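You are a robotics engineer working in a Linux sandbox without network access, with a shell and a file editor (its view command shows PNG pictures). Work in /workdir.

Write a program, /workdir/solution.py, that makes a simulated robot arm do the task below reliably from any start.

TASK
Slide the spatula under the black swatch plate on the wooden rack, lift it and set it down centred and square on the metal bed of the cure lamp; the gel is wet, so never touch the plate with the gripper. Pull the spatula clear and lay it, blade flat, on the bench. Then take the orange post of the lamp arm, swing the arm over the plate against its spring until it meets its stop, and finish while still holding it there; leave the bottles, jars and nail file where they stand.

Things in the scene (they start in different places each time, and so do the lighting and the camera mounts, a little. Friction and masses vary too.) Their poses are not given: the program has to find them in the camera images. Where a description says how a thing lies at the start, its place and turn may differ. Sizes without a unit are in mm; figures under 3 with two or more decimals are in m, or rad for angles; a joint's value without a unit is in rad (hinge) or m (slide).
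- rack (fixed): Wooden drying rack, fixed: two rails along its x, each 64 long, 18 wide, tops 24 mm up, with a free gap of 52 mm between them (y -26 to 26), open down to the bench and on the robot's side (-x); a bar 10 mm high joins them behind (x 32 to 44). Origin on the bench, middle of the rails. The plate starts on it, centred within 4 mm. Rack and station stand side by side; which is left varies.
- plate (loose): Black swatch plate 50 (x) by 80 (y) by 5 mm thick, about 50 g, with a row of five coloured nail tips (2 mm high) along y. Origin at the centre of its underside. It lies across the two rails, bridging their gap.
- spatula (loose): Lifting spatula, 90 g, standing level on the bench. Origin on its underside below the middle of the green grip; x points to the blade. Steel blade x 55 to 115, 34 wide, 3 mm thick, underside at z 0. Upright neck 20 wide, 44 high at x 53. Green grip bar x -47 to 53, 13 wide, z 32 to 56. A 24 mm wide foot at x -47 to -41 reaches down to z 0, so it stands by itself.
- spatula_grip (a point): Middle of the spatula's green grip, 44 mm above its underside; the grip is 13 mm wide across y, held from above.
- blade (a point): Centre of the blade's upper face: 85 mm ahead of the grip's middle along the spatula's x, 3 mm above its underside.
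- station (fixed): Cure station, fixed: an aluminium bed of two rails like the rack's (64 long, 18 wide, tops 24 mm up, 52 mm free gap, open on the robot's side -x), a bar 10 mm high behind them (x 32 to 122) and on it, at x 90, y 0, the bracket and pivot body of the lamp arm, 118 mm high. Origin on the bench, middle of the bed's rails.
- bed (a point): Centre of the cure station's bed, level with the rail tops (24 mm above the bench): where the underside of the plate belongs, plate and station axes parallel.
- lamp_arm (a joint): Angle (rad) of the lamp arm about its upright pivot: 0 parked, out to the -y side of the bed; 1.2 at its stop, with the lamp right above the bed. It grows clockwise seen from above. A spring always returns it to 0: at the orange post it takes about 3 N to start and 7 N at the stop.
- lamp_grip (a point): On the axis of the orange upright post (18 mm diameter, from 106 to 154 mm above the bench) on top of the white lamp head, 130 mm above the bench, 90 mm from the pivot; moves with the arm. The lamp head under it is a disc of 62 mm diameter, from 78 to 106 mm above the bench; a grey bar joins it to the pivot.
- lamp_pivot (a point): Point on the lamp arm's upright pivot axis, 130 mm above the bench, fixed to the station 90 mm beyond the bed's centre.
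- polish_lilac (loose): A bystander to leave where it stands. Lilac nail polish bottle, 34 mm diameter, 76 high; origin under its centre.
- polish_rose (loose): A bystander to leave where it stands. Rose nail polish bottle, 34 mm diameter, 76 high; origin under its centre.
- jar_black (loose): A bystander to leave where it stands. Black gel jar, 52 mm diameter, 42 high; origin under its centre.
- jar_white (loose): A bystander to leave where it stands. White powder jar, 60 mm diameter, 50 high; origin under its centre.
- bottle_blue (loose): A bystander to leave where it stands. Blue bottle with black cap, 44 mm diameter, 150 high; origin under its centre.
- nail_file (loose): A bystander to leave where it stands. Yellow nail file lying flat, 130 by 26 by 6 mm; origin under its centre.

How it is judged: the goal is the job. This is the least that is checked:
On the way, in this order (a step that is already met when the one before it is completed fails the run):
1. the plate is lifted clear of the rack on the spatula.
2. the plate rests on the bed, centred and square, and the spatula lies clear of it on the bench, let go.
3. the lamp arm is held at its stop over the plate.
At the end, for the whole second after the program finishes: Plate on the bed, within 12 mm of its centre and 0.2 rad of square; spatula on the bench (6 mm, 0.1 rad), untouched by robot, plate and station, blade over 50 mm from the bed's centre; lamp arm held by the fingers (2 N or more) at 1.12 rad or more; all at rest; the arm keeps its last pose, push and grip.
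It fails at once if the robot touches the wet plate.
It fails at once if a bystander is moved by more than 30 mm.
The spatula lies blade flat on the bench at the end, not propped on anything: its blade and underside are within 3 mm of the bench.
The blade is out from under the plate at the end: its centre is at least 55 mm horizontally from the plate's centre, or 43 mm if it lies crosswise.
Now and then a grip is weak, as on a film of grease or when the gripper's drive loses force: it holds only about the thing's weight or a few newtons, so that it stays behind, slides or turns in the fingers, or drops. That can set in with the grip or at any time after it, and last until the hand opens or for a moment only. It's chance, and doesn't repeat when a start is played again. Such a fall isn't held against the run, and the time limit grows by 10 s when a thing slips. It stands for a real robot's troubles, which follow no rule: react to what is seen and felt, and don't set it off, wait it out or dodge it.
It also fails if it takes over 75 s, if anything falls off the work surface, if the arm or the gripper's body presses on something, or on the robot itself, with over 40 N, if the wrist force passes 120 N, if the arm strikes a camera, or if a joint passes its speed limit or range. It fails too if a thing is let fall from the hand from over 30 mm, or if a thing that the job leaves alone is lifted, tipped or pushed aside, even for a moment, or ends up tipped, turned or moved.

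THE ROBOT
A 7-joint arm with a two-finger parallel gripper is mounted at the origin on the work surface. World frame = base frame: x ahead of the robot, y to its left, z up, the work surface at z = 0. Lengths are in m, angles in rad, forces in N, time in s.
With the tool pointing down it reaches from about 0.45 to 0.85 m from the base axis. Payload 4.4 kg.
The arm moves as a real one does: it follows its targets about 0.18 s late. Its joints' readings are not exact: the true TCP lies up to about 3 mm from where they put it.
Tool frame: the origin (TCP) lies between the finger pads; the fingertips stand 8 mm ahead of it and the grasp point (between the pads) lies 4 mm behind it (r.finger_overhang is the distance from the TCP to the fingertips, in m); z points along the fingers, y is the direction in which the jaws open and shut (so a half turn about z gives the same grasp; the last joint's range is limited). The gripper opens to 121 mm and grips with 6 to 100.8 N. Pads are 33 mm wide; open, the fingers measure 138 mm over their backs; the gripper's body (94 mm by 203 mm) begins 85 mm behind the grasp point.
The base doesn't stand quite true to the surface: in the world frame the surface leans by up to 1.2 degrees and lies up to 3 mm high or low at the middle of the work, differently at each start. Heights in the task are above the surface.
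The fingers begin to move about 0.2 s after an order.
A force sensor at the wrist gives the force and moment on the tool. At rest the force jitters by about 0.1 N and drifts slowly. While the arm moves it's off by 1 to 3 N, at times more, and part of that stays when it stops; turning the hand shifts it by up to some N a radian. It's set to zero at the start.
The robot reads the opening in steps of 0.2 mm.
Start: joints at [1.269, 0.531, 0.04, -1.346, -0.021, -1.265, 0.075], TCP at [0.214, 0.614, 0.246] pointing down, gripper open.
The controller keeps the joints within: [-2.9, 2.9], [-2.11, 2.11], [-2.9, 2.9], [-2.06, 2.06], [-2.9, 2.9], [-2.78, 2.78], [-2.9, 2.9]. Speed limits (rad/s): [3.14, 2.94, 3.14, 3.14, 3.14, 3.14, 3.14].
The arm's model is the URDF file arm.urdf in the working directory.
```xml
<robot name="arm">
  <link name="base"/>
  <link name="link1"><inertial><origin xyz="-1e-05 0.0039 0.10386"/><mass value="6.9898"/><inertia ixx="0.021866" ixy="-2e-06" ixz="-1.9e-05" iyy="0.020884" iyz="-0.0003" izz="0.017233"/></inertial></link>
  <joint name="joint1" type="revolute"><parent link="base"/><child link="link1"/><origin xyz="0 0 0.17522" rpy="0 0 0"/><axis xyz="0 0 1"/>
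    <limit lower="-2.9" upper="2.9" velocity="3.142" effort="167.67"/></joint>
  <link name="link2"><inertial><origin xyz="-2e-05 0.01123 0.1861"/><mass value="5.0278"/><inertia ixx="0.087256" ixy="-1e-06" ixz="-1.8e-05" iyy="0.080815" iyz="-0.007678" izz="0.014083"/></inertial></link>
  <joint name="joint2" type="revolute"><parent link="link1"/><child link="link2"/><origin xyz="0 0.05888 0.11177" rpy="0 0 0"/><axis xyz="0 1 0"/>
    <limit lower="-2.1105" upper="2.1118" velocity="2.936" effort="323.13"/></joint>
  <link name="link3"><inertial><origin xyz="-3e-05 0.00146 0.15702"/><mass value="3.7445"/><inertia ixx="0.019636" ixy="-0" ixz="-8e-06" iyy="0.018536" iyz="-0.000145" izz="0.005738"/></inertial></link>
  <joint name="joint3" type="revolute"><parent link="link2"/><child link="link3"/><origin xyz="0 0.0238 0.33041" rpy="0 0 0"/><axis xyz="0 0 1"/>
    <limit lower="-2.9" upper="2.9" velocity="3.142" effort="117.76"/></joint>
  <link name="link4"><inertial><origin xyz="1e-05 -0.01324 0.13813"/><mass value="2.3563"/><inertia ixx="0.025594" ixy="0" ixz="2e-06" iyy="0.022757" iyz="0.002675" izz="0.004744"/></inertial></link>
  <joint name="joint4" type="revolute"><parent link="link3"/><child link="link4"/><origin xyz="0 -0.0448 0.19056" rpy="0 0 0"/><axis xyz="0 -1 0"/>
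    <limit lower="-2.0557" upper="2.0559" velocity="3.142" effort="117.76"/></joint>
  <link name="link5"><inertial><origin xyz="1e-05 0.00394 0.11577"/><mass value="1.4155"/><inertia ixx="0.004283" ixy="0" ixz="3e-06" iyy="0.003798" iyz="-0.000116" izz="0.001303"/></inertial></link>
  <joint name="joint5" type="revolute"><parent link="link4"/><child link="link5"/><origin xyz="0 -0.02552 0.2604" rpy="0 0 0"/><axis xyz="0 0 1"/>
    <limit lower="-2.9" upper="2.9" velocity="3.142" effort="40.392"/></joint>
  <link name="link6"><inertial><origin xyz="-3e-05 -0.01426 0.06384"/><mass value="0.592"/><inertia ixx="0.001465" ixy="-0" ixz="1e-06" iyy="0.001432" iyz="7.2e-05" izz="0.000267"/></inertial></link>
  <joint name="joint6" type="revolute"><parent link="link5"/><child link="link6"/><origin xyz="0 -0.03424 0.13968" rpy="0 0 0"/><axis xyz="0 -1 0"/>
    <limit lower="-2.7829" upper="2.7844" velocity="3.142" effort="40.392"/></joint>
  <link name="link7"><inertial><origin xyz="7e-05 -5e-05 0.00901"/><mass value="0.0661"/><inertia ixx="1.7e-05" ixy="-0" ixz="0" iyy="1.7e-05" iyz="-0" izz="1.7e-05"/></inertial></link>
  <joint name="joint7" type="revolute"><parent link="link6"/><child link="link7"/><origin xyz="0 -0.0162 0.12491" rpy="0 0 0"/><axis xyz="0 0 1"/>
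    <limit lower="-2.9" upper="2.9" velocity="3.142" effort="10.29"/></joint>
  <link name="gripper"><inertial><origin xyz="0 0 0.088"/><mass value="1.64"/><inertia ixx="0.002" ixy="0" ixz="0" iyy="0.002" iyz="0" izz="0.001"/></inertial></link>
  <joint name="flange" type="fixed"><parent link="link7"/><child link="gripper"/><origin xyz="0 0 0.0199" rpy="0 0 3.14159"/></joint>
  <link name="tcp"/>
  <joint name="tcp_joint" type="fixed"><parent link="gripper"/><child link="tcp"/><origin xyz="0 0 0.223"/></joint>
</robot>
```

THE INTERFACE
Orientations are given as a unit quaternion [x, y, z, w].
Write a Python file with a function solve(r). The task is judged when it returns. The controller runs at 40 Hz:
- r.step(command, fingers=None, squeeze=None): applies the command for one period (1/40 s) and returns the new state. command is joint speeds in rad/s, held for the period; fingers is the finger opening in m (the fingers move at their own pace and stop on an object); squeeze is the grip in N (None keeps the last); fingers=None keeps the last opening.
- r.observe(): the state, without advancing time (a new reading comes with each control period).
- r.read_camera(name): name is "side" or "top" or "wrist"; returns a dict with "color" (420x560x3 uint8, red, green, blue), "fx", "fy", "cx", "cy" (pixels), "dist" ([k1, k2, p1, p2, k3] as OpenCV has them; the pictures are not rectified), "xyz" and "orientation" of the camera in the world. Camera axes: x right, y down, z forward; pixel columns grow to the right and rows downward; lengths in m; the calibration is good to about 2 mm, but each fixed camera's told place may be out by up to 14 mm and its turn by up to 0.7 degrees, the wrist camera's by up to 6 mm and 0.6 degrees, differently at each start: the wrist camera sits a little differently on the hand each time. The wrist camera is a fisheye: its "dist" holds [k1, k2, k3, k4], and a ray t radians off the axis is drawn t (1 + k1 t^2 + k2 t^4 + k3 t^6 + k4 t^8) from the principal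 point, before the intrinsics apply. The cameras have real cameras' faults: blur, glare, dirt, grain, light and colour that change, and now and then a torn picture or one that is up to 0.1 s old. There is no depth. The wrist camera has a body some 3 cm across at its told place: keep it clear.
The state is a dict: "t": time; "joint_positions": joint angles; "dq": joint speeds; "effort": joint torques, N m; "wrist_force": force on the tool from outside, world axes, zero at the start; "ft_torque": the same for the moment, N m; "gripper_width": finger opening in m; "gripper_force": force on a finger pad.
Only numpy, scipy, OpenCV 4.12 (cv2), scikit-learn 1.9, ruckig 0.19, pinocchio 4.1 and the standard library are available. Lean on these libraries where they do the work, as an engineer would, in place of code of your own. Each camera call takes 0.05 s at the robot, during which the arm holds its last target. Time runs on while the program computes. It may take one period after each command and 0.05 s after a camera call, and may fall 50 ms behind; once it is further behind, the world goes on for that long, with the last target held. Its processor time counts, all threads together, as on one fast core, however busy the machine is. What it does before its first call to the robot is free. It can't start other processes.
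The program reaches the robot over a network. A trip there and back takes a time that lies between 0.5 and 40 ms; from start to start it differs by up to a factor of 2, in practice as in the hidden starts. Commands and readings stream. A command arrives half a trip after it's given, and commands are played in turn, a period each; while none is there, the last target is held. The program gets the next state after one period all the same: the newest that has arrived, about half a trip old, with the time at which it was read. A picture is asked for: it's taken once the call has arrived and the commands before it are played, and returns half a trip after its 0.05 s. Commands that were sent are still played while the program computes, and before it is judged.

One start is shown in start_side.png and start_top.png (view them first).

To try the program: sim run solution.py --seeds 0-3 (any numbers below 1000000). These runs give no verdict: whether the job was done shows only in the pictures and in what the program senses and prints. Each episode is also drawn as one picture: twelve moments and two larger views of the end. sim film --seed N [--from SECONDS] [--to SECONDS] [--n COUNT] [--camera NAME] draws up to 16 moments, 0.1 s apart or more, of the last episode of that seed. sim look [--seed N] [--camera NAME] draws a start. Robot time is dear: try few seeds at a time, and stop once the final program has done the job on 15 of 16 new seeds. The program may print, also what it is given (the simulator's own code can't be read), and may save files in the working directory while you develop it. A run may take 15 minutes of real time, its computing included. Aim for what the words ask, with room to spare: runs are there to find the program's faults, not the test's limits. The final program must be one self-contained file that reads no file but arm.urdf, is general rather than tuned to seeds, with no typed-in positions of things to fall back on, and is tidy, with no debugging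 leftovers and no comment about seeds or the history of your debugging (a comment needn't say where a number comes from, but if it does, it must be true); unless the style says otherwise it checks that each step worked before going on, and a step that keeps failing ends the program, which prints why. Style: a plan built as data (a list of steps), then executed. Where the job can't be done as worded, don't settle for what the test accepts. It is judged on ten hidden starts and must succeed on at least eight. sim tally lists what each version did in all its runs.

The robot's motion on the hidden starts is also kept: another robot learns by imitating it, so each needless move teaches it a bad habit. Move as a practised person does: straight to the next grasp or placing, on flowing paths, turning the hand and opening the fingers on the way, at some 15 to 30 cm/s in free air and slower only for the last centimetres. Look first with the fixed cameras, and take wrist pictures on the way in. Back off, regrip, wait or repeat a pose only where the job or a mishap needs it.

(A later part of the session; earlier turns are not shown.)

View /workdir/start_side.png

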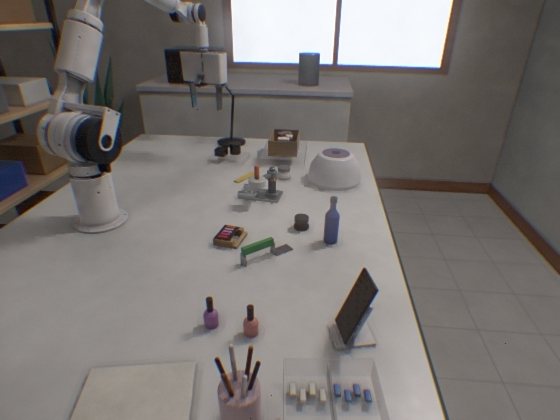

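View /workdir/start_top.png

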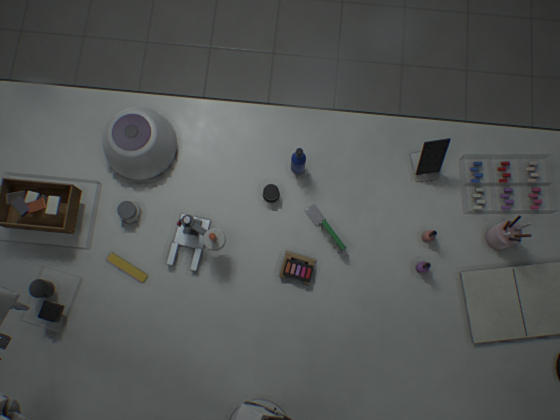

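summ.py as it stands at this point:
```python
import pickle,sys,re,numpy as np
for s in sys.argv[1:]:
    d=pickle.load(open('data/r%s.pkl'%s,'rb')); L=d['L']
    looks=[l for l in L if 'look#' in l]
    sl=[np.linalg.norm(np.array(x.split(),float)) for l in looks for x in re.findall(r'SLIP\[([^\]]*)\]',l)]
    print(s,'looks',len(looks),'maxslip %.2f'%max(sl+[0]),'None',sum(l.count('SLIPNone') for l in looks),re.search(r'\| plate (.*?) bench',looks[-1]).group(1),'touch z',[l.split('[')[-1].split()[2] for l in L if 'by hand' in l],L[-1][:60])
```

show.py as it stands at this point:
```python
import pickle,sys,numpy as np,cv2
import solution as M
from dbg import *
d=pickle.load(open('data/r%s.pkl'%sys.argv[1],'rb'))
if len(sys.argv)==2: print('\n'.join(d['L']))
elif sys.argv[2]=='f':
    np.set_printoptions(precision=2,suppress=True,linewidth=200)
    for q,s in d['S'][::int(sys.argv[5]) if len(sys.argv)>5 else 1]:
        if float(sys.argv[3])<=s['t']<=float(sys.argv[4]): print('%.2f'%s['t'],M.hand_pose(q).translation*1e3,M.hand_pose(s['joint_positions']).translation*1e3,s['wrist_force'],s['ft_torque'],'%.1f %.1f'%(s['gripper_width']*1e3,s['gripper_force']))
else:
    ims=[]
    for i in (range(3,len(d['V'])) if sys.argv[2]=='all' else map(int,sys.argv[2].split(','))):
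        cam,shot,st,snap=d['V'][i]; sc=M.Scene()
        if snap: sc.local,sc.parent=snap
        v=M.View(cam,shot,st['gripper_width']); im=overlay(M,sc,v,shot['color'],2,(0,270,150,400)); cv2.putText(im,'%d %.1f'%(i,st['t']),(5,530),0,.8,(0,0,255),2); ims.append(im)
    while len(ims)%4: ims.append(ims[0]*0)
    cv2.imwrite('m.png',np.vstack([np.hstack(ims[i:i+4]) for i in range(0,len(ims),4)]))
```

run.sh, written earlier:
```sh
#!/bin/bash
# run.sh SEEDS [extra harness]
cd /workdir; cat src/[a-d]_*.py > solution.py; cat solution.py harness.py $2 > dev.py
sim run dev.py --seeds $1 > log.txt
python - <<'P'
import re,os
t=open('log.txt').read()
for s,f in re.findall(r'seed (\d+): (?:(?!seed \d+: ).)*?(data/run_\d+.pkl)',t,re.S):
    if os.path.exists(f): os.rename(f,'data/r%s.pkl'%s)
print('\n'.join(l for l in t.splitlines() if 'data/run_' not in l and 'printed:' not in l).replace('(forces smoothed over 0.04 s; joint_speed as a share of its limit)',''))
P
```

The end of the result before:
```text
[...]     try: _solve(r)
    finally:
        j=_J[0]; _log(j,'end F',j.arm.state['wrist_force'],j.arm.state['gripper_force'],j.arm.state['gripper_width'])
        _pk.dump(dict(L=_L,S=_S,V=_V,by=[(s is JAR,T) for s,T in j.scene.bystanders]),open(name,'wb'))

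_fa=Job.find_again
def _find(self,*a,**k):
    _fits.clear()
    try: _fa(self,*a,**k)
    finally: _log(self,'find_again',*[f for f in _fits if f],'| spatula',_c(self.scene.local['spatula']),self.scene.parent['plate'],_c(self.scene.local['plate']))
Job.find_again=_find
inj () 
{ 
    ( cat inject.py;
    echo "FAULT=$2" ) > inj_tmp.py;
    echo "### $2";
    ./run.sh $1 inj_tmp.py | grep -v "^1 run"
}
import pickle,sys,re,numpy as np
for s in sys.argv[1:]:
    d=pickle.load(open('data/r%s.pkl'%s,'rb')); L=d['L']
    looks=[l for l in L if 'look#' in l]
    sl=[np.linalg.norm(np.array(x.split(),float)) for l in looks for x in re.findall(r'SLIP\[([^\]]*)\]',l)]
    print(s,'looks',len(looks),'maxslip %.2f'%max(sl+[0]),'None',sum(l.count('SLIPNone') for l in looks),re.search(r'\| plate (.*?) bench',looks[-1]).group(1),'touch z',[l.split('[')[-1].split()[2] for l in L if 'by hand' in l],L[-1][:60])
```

```bash
cd /workdir && sed -n 155,170p src/b_scene.py; cat inject.py; cat ed.py; cat src/[a-d]_*.py > solution.py; awk 'length>120{print FILENAME": "FNR": "length}' src/*.py; python -m pyflakes solution.py 2>&1 | head; sim tally | tail -30
```

```bash
cd /workdir && ./run.sh 112-114 | grep -v drawn; python summ.py 112 113 114
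```

```text
            return None
        return Edges(pixel[keep], normal[keep], shape.cue[index][keep],
                     np.c_[push, np.cross(points, push)][keep], keep.sum() / total)

    def match(self, view, name, edges, S):
        """The likeliest shift of the whole outline in the picture: its score, and the twist for it."""
        centre, T = SHAPES[name].centre, self.between(view.camera, name)
        G = view.project(apply(T, centre))[1][0] @ T.rotation @ np.c_[np.eye(3), -pin.skew(centre)]
        C = G @ S @ G.T + 0.25 * np.eye(2)
        reach = np.minimum(3 * np.sqrt(np.diag(C)) + 1, 45)
        step = max(1.0, reach.max() / 12)
        shifts = np.stack(np.meshgrid(*(np.arange(-(r // step), r // step + 1) * step for r in reach)), -1)
        shifts = shifts.reshape(-1, 2)
        stride = 1 + len(edges.pixel) * len(shifts) // 40000
        response = view.response(Edges(*(a[::stride] for a in edges[:4]), edges.share), shifts[None])[0]
        score = (response / (response + view.contrast)).mean(0)

# ---- fault injection: the fingers go slack for a while, some time after a step begins
_solve2=solve
def solve(r):
    T=[None]
    def arm_fault(step):
        def g(j):
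            if T[0] is None and step.name.startswith(FAULT[0]): T[0]=j.arm.state['t']+FAULT[1]
            return step.act(j)
        return step._replace(act=g)
    PLAN[:]=[arm_fault(s) for s in PLAN]
    class R:
        observe=staticmethod(r.observe); read_camera=staticmethod(r.read_camera); t=0
        def step(self,c,fingers=None,squeeze=None):
            if T[0] is not None and T[0]<=self.t<T[0]+FAULT[2] and fingers==0: fingers=FAULT[3]
            s=r.step(c,fingers=fingers,squeeze=squeeze); self.t=s['t']; return s
    _solve2(R())
def sub(f,*pairs):
    s=open(f).read()
    for a,b in pairs:
        assert s.count(a)==1,(f,a,s.count(a)); s=s.replace(a,b)
    open(f,'w').write(s)
def between(f,a,b,new):
    s=open(f).read(); i=s.index(a); j=s.index(b,i) if b else len(s); open(f,'w').write(s[:i]+new+s[j:])
A,B,C,D='src/a_head.py','src/b_scene.py','src/c_arm.py','src/d_job.py'
src/b_scene.py: 262: 121
src/c_arm.py: 81: 121
src/c_arm.py: 242: 122
src/c_arm.py: 252: 121
src/c_arm.py: 326: 121
src/c_arm.py: 327: 125
src/d_job.py: 215: 123
versions 1-2: 32 runs
version 3, look.py: 1 runs, on seeds 4; peak wrist force 4 N, highest fall 0 mm, largest shift of a thing to be left alone 0 mm
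version 4, dev.py: 1 runs, on seeds 4; peak wrist force 0 N, highest fall 0 mm, largest shift of a thing to be left alone 0 mm
version 5, dev.py: 1 runs, on seeds 4; peak wrist force 23 N, highest fall 0 mm, largest shift of a thing to be left alone 0 mm
version 6, dev.py: 4 runs, on seeds 4-7; peak wrist force 27 N, highest fall 0 mm, largest shift of a thing to be left alone 0 mm
version 7, dev.py: 8 runs, on seeds 0-3,11,13,22,26; peak wrist force 32 N, highest fall 1 mm, largest shift of a thing to be left alone 0 mm
version 8, dev.py: 1 runs, on seeds 8; peak wrist force 12 N, highest fall 24 mm, largest shift of a thing to be left alone 0 mm
version 9, dev.py: 1 runs, on seeds 9; peak wrist force 14 N, highest fall 19 mm, largest shift of a thing to be left alone 0 mm
version 10, dev.py: 1 runs, on seeds 10; peak wrist force 12 N, highest fall 22 mm, largest shift of a thing to be left alone 0 mm
version 11, dev.py: 1 runs, on seeds 12; peak wrist force 14 N, highest fall 12 mm, largest shift of a thing to be left alone 0 mm
version 12, dev.py: 4 runs, on seeds 100-103; peak wrist force 19 N, highest fall 0 mm, largest shift of a thing to be left alone 0 mm
version 13, dev.py: 6 runs, on seeds 104-109; peak wrist force 28 N, highest fall 4 mm, largest shift of a thing to be left alone 0 mm
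version 14, dev.py: 6 runs, on seeds 2-3,104-105,110-111; peak wrist force 17 N, highest fall 1 mm, largest shift of a thing to be left alone 0 mm
The program as it stands hasn't run.
```

```text
seed 112: ran (38.58 s, 0.4 s of it while the program computed)
  peaks : {'wrist_N': 13.36, 'joint_speed': 0.5}
    5.1 s: could not slide the blade under the plate: the grip gave way
    14.1 s: could not slide the blade under the plate: the grip gave way
    37.3 s: done
seed 113: ran (22.23 s, 0.33 s of it while the program computed)
  peaks : {'wrist_N': 17.46, 'joint_speed': 0.59}
    20.9 s: done
seed 114: ran (22.64 s, 0.37 s of it while the program computed)
  peaks : {'wrist_N': 11.3, 'joint_speed': 0.49}
    21.3 s: done
3 run
112 looks 14 maxslip 0.41 None 0 sta [ 0.2  0.9 -0.5] touch z ['1.'] 37.27 end F [ -2.8 -10.2  -7.4] 29.989181756973267 0.0174789
113 looks 10 maxslip 0.15 None 0 sta [ 0.5  0.6 -0.3] touch z ['0.7'] 20.93 end F [  1.6 -12.5  -4. ] 30.00061422586441 0.01747899
114 looks 10 maxslip 0.34 None 0 sta [ 0.6  0.9 -0.4] touch z ['1.1'] 21.33 end F [ 2.6 -9.5  0.9] 30.00890225172043 0.01747899999
```

```bash
cd /workdir && python show.py 112; python show.py 112 f 4.7 6.5 2; python show.py 112 f 13.8 15.2 2; ls -t *.png | head -5; ls
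```

```text
 0.00 == find everything F [0. 0. 0.] w 121.2 goal [214.1 613.7 246.   70.8   0.    0.    0.4]
 0.20 == take the spatula F [-0.  -0.  -0.1] w 121.2 goal [214.1 613.7 246.   70.8   0.    0.    0.4]
 3.34 look#3 v0.17 pla 0.59/2 rac 0.50/3 sta 0.60/5 spa 0.65/1 | plate rac [ 0.6 -1.7  2.2] bench [-0.5 -0.4 -0.1] cam [-0.8  0.1 -0.7]
        correct [ 2.6 -6.9 -0.1 -0.  -0.2  0.2]
 3.58 look#4 v0.11 pla 0.66/2 rac 0.54/1 sta 0.65/3 spa 0.66/1 | plate rac [ 1.2 -2.2  2.7] bench [-0.9 -0.3  0. ] cam [-1.   0.5 -1.5]
        correct [ 0.2 -2.6 -0.3  0.1 -0.1  0.1]
 4.91 == slide the blade under the plate F [-0.4  0.2  2.5] w 12.7 goal [474.8 -13.5  39.9  58.   19.8  -0.3   0. ]
 5.06 == recover F [ 0.2 -0.2  1.6] w 12.9 goal [474.8 -13.5  56.9  58.   19.8  -0.3   0. ]
 8.45 find_again spa 0.72/3 | spatula [ 466.4  -26.8    0.  -123.     0.     0. ] rack [ 1.3 -2.2 24.   2.7 -0.  -0. ]
 8.45 == take the spatula F [-0.1 -0.3  0.2] w 39.5 goal [474.9 -13.5  37.6  58.   19.7  -0.3   0. ]
12.32 look#7 v0.10 sta 0.51/2 spa 0.49/1 | plate rac [ 1.3 -2.1  2.7] bench [-1.  -0.6  0.1] cam [-2.3  2.8 -0.3]
        correct [-1.7 -4.7 -0.7  1.2  0.1  0.2]
12.57 look#8 v0.11 sta 0.52/1 spa 0.47/3 | plate rac [ 1.3 -2.1  2.7] bench [-0.9 -0.6  0.2] cam [-2.3  2.9 -0.2]
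        correct [-0.5 -0.2 -0.   0.4  0.1 -0. ]
13.91 == slide the blade under the plate F [-0.9 -0.6  4.4] w 12.7 goal [ 454.   -47.5   39.1 -121.2   20.5    0.5  -10. ]
14.08 == recover F [ 0.3 -0.2 -1.6] w 12.9 goal [ 453.4  -44.2   61.8 -119.8   20.5    0.5   -9.9]
16.79 find_again spa 0.65/3 | spatula [460.6 -29.3   0.   61.1   0.   -0. ] rack [ 1.3 -2.1 24.   2.7 -0.  -0. ]
16.79 == take the spatula F [-0.2 -0.   0. ] w 40.0 goal [ 453.7  -44.1   43.  -119.8   20.6    0.5   -9.9]
20.05 look#11 v0.04 pla 0.58/0 rac 0.40/6 sta 0.47/3 spa 0.57/2 | plate rac [ 2.9 -2.3  2.2] bench [-1.5 -0.6  0.2] cam [-2.7  3.  -0.5]
        correct [ 1.9 -0.3 -0.4 -1.2 -0.   0.2]
21.39 == slide the blade under the plate F [-0.2  0.4  2.4] w 12.7 goal [470.3 -14.   38.9  59.9  19.5  -0.4   0. ]
22.31 look#13 v0.22 spa 0.68/1 SLIP[0.11](0.3,0.1) pla 0.62/1 rac 0.55/1 sta 0.45/4 spa 0.68/1 | plate rac [ 2.8 -2.4  2.4] bench [-1.3 -0.6  0.3] cam [-3.   3.1 -0.3]
23.17 look#14 v0.18 spa 0.59/1 SLIP[0.41](1.1,0.7) pla 0.71/1 rac 0.57/1 spa 0.59/1 | plate rac [ 2.6 -2.6  2.6] bench [-1.4 -0.5  0.2] cam [-3.   3.  -0.6]
        correct [ 2.5  1.8 -0.  -0.2 -0.  -0.1]
23.57 look#15 v0.09 spa 0.62/0 SLIP[0.33](0.9,0.3) pla 0.74/0 rac 0.61/1 spa 0.62/0 | plate rac [ 2.5 -2.9  2.8] bench [-1.5 -0.5  0.1] cam [-3.   2.9 -0.6]
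        correct [ 0.4  0.7 -0.3 -0.2 -0.1 -0.1]
24.38 == lift the plate F [ 0.  -0.  -1.1] w 12.7 goal [468.2 204.2  49.1 -10.4  19.4   0.2   0. ]
25.21 look#16 v0.05 pla 0.82/0 SLIP[0.08](0.2,-0.6) pla 0.82/0 rac 0.59/0 spa 0.70/1 | plate spa [89.3 -0.8  2.9] bench [-1.6 -0.5  0.1] cam [-3.1  2.9 -0.6]
25.21 == carry it to the bed F [-0.3 -0.2 -1.5] w 12.7 goal [467.9 204.1  78.1 -10.4  19.4   0.2   0. ]
26.60 look#17 v0.20 pla 0.89/0 SLIP[0.09](0.4,-0.4) pla 0.89/0 rac 0.47/1 spa 0.72/2 | plate spa [89.6 -0.8  2.9] bench [-1.7 -0.5  0.1] cam [-3.1  3.  -0.7]
27.57 look#18 v0.04 pla 0.80/1 SLIP[0.21](0.1,-1.9) pla 0.80/1 rac 0.60/1 sta 0.55/1 spa 0.68/1 | plate spa [89.5 -0.9  2.8] bench [-1.6 -0.6  0. ] cam [-3.   2.9 -0.7]
        correct [-4.9 -1.  -0.4 -0.1 -0.1 -0.1]
27.93 look#19 v0.01 pla 0.82/1 SLIP[0.25](0.1,-2.2) pla 0.82/1 rac 0.59/1 sta 0.56/0 spa 0.68/1 | plate spa [89.4 -0.9  2.8] bench [-1.4 -0.6 -0. ] cam [-2.9  2.8 -0.6]
        correct [-0.2 -0.3  0.   0.1 -0.  -0. ]
27.93 == set it down F [-0.2  0.  -1.7] w 12.7 goal [ 462.5 -130.1   77.6   -7.6   19.1    0.1    0. ]
28.85 == lay the spatula down F [-0.3 -0.4 -1.4] w 12.7 goal [ 462.8 -130.1   48.6   -7.6   19.1    0.1    0. ]
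29.81 look#20 v0.08 spa 0.66/0 SLIP[0.14](0.4,1.4) pla 0.75/0 sta 0.45/5 spa 0.66/0 | plate sta [ 0.   1.2 -0.3] bench [-1.3 -0.6 -0. ] cam [-3.   2.8 -0.6]
30.66 open: F [-0.9  0.2  3.3] spatula by hand [ 382.  -126.2    1.    -5.    -0.    -0. ]
30.98 == take the post F [-0.3 -0.1 -0.2] w 25.4 goal [ 398.3 -129.1   40.7   -4.9   19.1    0.    -0. ]
32.99 look#21 v0.18 pla 0.72/1 rac 0.66/2 sta 0.47/0 spa 0.59/4 | plate sta [ 0.2  0.9 -0.5] bench [-1.8 -0.6 -0. ] cam [-2.8  2.6 -0.4]
        correct [-0.3 -1.4 -0.4 -0.2 -0.  -0.1]
34.24 == swing the lamp to its stop F [ 1.9 -2.5 -0.1] w 17.5 goal [ 580.7 -230.2  126.7   64.    -0.3   -0.6    0. ]
37.27 end F [ -2.8 -10.2  -7.4] 29.989181756973267 0.017478999999999998
4.72 [474.81 -13.46  39.88] [475.23 -13.3   40.83] [-0.04 -0.3   0.16] [ 0.47 -0.3   0.01] 31.1 0.0
4.78 [474.81 -13.46  39.88] [475.27 -13.32  40.73] [ 0.09 -0.2   0.13] [ 0.48 -0.29  0.  ] 23.4 0.0
4.83 [474.81 -13.46  39.88] [475.26 -13.32  40.65] [-0.77 -0.22  0.16] [ 0.47 -0.2  -0.01] 15.4 0.0
4.93 [474.81 -13.46  39.88] [475.26 -13.37  40.62] [-0.22  0.23  2.63] [ 0.45 -0.13 -0.05] 12.7 70.0
4.98 [474.81 -13.47  40.7 ] [475.26 -13.37  40.62] [-0.45  0.59  3.67] [ 0.43 -0.06 -0.06] 12.7 70.0
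5.03 [474.81 -13.46  43.41] [475.27 -13.38  40.61] [ 0.19 -0.18  2.65] [ 0.27 -0.24  0.04] 12.7 70.0
5.08 [474.8  -13.46  47.89] [475.27 -13.38  40.62] [ 0.22 -0.28  0.14] [ 0.44 -0.32  0.02] 12.9 12.5
5.13 [474.81 -13.46  51.93] [475.   -13.57  41.21] [ 0.57 -0.51 -0.96] [ 0.51 -0.4   0.03] 12.9 4.8
5.18 [474.81 -13.47  54.86] [474.16 -13.87  43.09] [-0.35 -0.6  -1.16] [ 0.5  -0.32  0.  ] 12.9 4.3
5.23 [474.81 -13.47  56.43] [473.87 -13.95  46.01] [-0.66 -0.61 -0.98] [ 0.49 -0.29  0.01] 12.9 4.2
5.28 [474.81 -13.47  56.89] [474.18 -13.88  49.3 ] [-0.24 -0.63 -0.82] [ 0.49 -0.28 -0.  ] 12.9 4.2
5.33 [474.81 -13.47  56.89] [474.72 -13.76  52.27] [-0.25 -0.48 -0.16] [ 0.49 -0.27 -0.  ] 12.9 4.2
5.38 [474.81 -13.47  56.89] [475.15 -13.65  54.47] [ 0.31 -0.57 -0.28] [ 0.49 -0.28  0.01] 12.9 4.2
5.43 [474.81 -13.47  56.89] [475.33 -13.59  55.82] [ 0.07 -0.22 -0.19] [ 0.48 -0.28 -0.  ] 12.9 4.2
5.48 [474.81 -13.47  56.89] [475.3  -13.59  56.51] [ 0.03 -0.45 -0.22] [ 0.48 -0.32  0.02] 12.9 4.2
5.53 [474.81 -13.47  56.89] [475.21 -13.59  56.78] [ 0.01 -0.33 -0.39] [ 0.5  -0.33  0.02] 12.9 4.2
5.58 [474.81 -13.47  56.89] [475.09 -13.6   56.87] [ 0.13 -0.19 -0.53] [ 0.51 -0.32  0.01] 12.9 4.2
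5.63 [474.81 -13.47  56.89] [474.99 -13.61  56.92] [ 0.07 -0.29 -0.55] [ 0.5  -0.32  0.  ] 12.9 4.2
5.68 [474.81 -13.47  56.79] [474.94 -13.62  56.95] [-0.03 -0.2  -0.53] [ 0.5  -0.32  0.01] 12.9 4.2
5.73 [474.81 -13.47  56.41] [474.91 -13.63  56.98] [ 0.09 -0.2  -0.42] [ 0.51 -0.33  0.01] 12.9 4.2
5.78 [474.82 -13.47  55.62] [474.92 -13.62  56.99] [ 0.09 -0.17 -0.56] [ 0.49 -0.32  0.01] 12.9 4.2
5.83 [474.82 -13.47  54.41] [474.92 -13.62  56.98] [ 0.04 -0.31 -0.51] [ 0.5  -0.31  0.01] 12.9 4.2
5.88 [474.83 -13.47  52.84] [474.91 -13.62  56.96] [ 0.15 -0.23  0.54] [ 0.45 -0.31  0.02] 12.9 4.2
5.93 [474.84 -13.47  51.04] [475.07 -13.52  56.58] [-0.52 -0.21  0.65] [ 0.45 -0.19 -0.02] 12.9 4.2
5.98 [474.84 -13.48  49.22] [475.48 -13.24  55.65] [-0.27 -0.11  0.66] [ 0.47 -0.23 -0.  ] 12.9 4.2
6.03 [474.85 -13.48  47.56] [475.69 -13.12  54.27] [ 0.04 -0.2   0.94] [ 0.48 -0.26  0.  ] 12.9 4.2
6.08 [474.86 -13.48  46.23] [475.66 -13.16  52.62] [ 0.35 -0.52  0.86] [ 0.42 -0.35  0.04] 12.9 4.2
6.13 [474.86 -13.48  45.32] [475.54 -13.21  50.86] [ 0.23 -0.3   0.82] [ 0.42 -0.34  0.02] 12.9 4.2
6.18 [474.86 -13.49  44.82] [475.33 -13.25  49.19] [ 0.12 -0.27  0.35] [ 0.42 -0.34  0.02] 12.9 4.2
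6.23 [474.86 -13.49  44.65] [475.15 -13.28  47.76] [ 0.18 -0.38  0.35] [ 0.42 -0.35  0.02] 12.9 4.2
6.28 [474.86 -13.49  44.65] [475.03 -13.31  46.67] [ 0.07 -0.35  0.36] [ 0.43 -0.35  0.02] 12.9 4.2
6.33 [474.86 -13.49  44.65] [474.98 -13.32  45.95] [ 0.12 -0.29  0.21] [ 0.44 -0.34  0.02] 12.9 4.2
6.38 [474.86 -13.49  44.65] [474.98 -13.37  45.53] [ 0.1  -0.18  0.19] [ 0.43 -0.34  0.02] 12.9 4.2
6.43 [474.86 -13.49  44.65] [475.   -13.4   45.32] [-0.07 -0.17  0.4 ] [ 0.45 -0.3   0.02] 12.9 4.2
6.48 [474.86 -13.49  44.65] [475.01 -13.42  45.23] [-0.18 -0.11  0.48] [ 0.47 -0.27  0.  ] 12.9 4.2
13.80 [454.03 -47.51  39.13] [454.32 -47.58  40.03] [-0.31 -0.11  0.1 ] [-0.53  0.32  0.  ] 19.5 0.0
13.85 [454.03 -47.51  39.13] [454.4  -47.51  40.02] [-1.1   0.73  4.74] [-0.14  0.3   0.06] 12.7 69.8
13.96 [454.03 -47.51  39.38] [454.4  -47.44  40.01] [-0.91 -0.82  5.26] [-0.34  0.16  0.01] 12.7 69.8
14.01 [454.01 -47.45  41.02] [454.4  -47.45  40.01] [-0.81 -0.42  5.45] [-0.27  0.14  0.02] 12.7 69.8
14.06 [453.92 -47.02  44.9 ] [454.38 -47.42  39.98] [-0.41 -0.15 -0.03] [-0.57  0.36  0.02] 12.9 46.7
14.11 [453.74 -46.08  50.53] [453.99 -47.31  40.27] [ 0.5  -0.06 -1.52] [-0.63  0.32 -0.02] 12.9 38.7
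14.16 [453.58 -45.24  55.6 ] [452.89 -47.38  41.54] [-0.41 -0.4  -1.81] [-0.68  0.43 -0.  ] 12.9 37.9
14.21 [453.45 -44.63  59.28] [452.23 -47.21  44.29] [-0.29 -0.45 -1.88] [-0.7   0.45 -0.  ] 12.9 37.8
14.26 [453.39 -44.3   61.25] [452.37 -46.58  48.31] [-0.22 -0.39 -1.81] [-0.66  0.4  -0.  ] 12.9 37.8
14.31 [453.37 -44.21  61.82] [452.99 -45.72  52.76] [-0.07  0.16 -0.9 ] [-0.62  0.36 -0.01] 12.9 37.7
14.36 [453.37 -44.2   61.84] [453.69 -44.94  56.73] [-0.35  0.36 -0.16] [-0.61  0.34 -0.  ] 12.9 37.7
14.41 [453.37 -44.2   61.84] [454.16 -44.39  59.59] [-0.12  0.13 -0.45] [-0.6   0.34 -0.01] 12.9 37.7
14.46 [453.37 -44.2   61.84] [454.29 -44.11  61.23] [ 0.03  0.16 -0.72] [-0.61  0.35  0.  ] 12.9 37.7
14.51 [453.37 -44.2   61.84] [454.14 -44.01  61.9 ] [-0.16  0.01 -0.8 ] [-0.63  0.36 -0.  ] 12.9 37.7
14.56 [453.37 -44.2   61.84] [453.86 -44.02  62.01] [-0.29  0.16 -1.06] [-0.64  0.37  0.01] 12.9 37.7
14.61 [453.37 -44.2   61.84] [453.59 -44.06  61.91] [-0.31  0.04 -1.35] [-0.65  0.37 -0.01] 12.9 37.7
14.66 [453.37 -44.2   61.84] [453.44 -44.11  61.84] [-0.3   0.06 -1.15] [-0.64  0.38 -0.  ] 12.9 37.7
14.71 [453.37 -44.2   61.75] [453.35 -44.16  61.81] [-0.22 -0.12 -1.13] [-0.64  0.36 -0.  ] 12.9 37.7
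14.76 [453.37 -44.2   61.42] [453.33 -44.19  61.79] [-0.3  -0.06 -1.1 ] [-0.64  0.36 -0.01] 12.9 37.7
14.81 [453.38 -44.2   60.73] [453.33 -44.2   61.79] [-0.07  0.   -1.22] [-0.64  0.36  0.  ] 12.9 37.7
14.86 [453.39 -44.2   59.62] [453.33 -44.19  61.79] [-0.2   0.04 -1.11] [-0.64  0.37 -0.01] 12.9 37.7
14.91 [453.4  -44.2   58.09] [453.33 -44.2   61.67] [-0.4   0.02 -1.02] [-0.65  0.39  0.  ] 12.9 37.7
14.96 [453.42 -44.2   56.2 ] [453.66 -44.12  61.25] [-0.09 -0.16 -0.83] [-0.63  0.37 -0.01] 12.9 37.7
15.01 [453.44 -44.19  54.06] [454.18 -44.06  60.42] [-0.03  0.36 -0.67] [-0.63  0.35 -0.01] 12.9 37.7
15.06 [453.46 -44.19  51.85] [454.49 -44.13  59.1 ] [-0.17  0.24 -0.02] [-0.54  0.32  0.  ] 12.9 37.7
15.11 [453.48 -44.19  49.71] [454.49 -44.19  57.37] [-0.01 -0.16 -0.45] [-0.58  0.3  -0.02] 12.9 37.7
15.16 [453.5  -44.18  47.82] [454.3  -44.14  55.39] [-0.31  0.08 -0.42] [-0.56  0.31 -0.01] 12.9 37.7
m1.png
m0.png
m.png
m_top.png
m_wrist.png
arm.urdf
cap.py
data
dbg.py
dev.py
ed.py
fake.py
harness.py
inj.sh
inj_tmp.py
inject.py
kin.py
log.txt
look.py
m.png
m0.png
m1.png
m_side.png
m_top.png
m_wrist.png
peak.py
pics
prof.py
replay.py
run.sh
score.py
show.py
solution.py
src
src_v1
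start_side.png
start_top.png
summ.py
t1.py
t2.py
t3.py
t5.py
t6.py
t7.py
v.py
```

```bash
cd /workdir && python show.py 112 5,6,7,9,10,12 >/dev/null; cat show.py t1.py
```

View /workdir/m.png

```text
import pickle,sys,numpy as np,cv2
import solution as M
from dbg import *
d=pickle.load(open('data/r%s.pkl'%sys.argv[1],'rb'))
if len(sys.argv)==2: print('\n'.join(d['L']))
elif sys.argv[2]=='f':
    np.set_printoptions(precision=2,suppress=True,linewidth=200)
    for q,s in d['S'][::int(sys.argv[5]) if len(sys.argv)>5 else 1]:
        if float(sys.argv[3])<=s['t']<=float(sys.argv[4]): print('%.2f'%s['t'],M.hand_pose(q).translation*1e3,M.hand_pose(s['joint_positions']).translation*1e3,s['wrist_force'],s['ft_torque'],'%.1f %.1f'%(s['gripper_width']*1e3,s['gripper_force']))
else:
    ims=[]
    for i in (range(3,len(d['V'])) if sys.argv[2]=='all' else map(int,sys.argv[2].split(','))):
        cam,shot,st,snap=d['V'][i]; sc=M.Scene()
        if snap: sc.local,sc.parent=snap
        v=M.View(cam,shot,st['gripper_width']); im=overlay(M,sc,v,shot['color'],2,(0,270,150,400)); cv2.putText(im,'%d %.1f'%(i,st['t']),(5,530),0,.8,(0,0,255),2); ims.append(im)
    while len(ims)%4: ims.append(ims[0]*0)
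    cv2.imwrite('m.png',np.vstack([np.hstack(ims[i:i+4]) for i in range(0,len(ims),4)]))
import pickle,time,sys,numpy as np,cv2,types
M=types.ModuleType('M'); exec(open('src/a_head.py').read()+open('src/b_scene.py').read(),M.__dict__)
from dbg import *
np.set_printoptions(precision=2,suppress=True,linewidth=200)
fits=[]
o=M.Scene.refine
def rf(self,v,n,S):
    f=o(self,v,n,S); fits.append('%s %.2f/%.0f'%(n[:3],f.support,f.surprise) if f else n+' none'); return f
M.Scene.refine=rf
ims=[]
for s in range(32):
    d=pickle.load(open('data/s%03d.pkl'%s,'rb')); t=time.process_time(); fits.clear()
    v=M.View('top',d['top'],.12); sc=M.Scene()
    try: sc.survey(v,M.View('side',d['side'],.12))
    except M.StepFailed as e: print(e)
    print(s,'%.2f'%(time.process_time()-t),fits,np.array(sc.scored),[T.translation[:2] for _,T in sc.bystanders[1:]])
    ims.append(overlay(M,sc,v,d['top']['color'],2,(110,310,160,410)))
for k in (0,1): cv2.imwrite('m%d.png'%k,np.vstack([np.hstack(ims[i:i+4]) for i in range(16*k,16*k+16,4)]))
```

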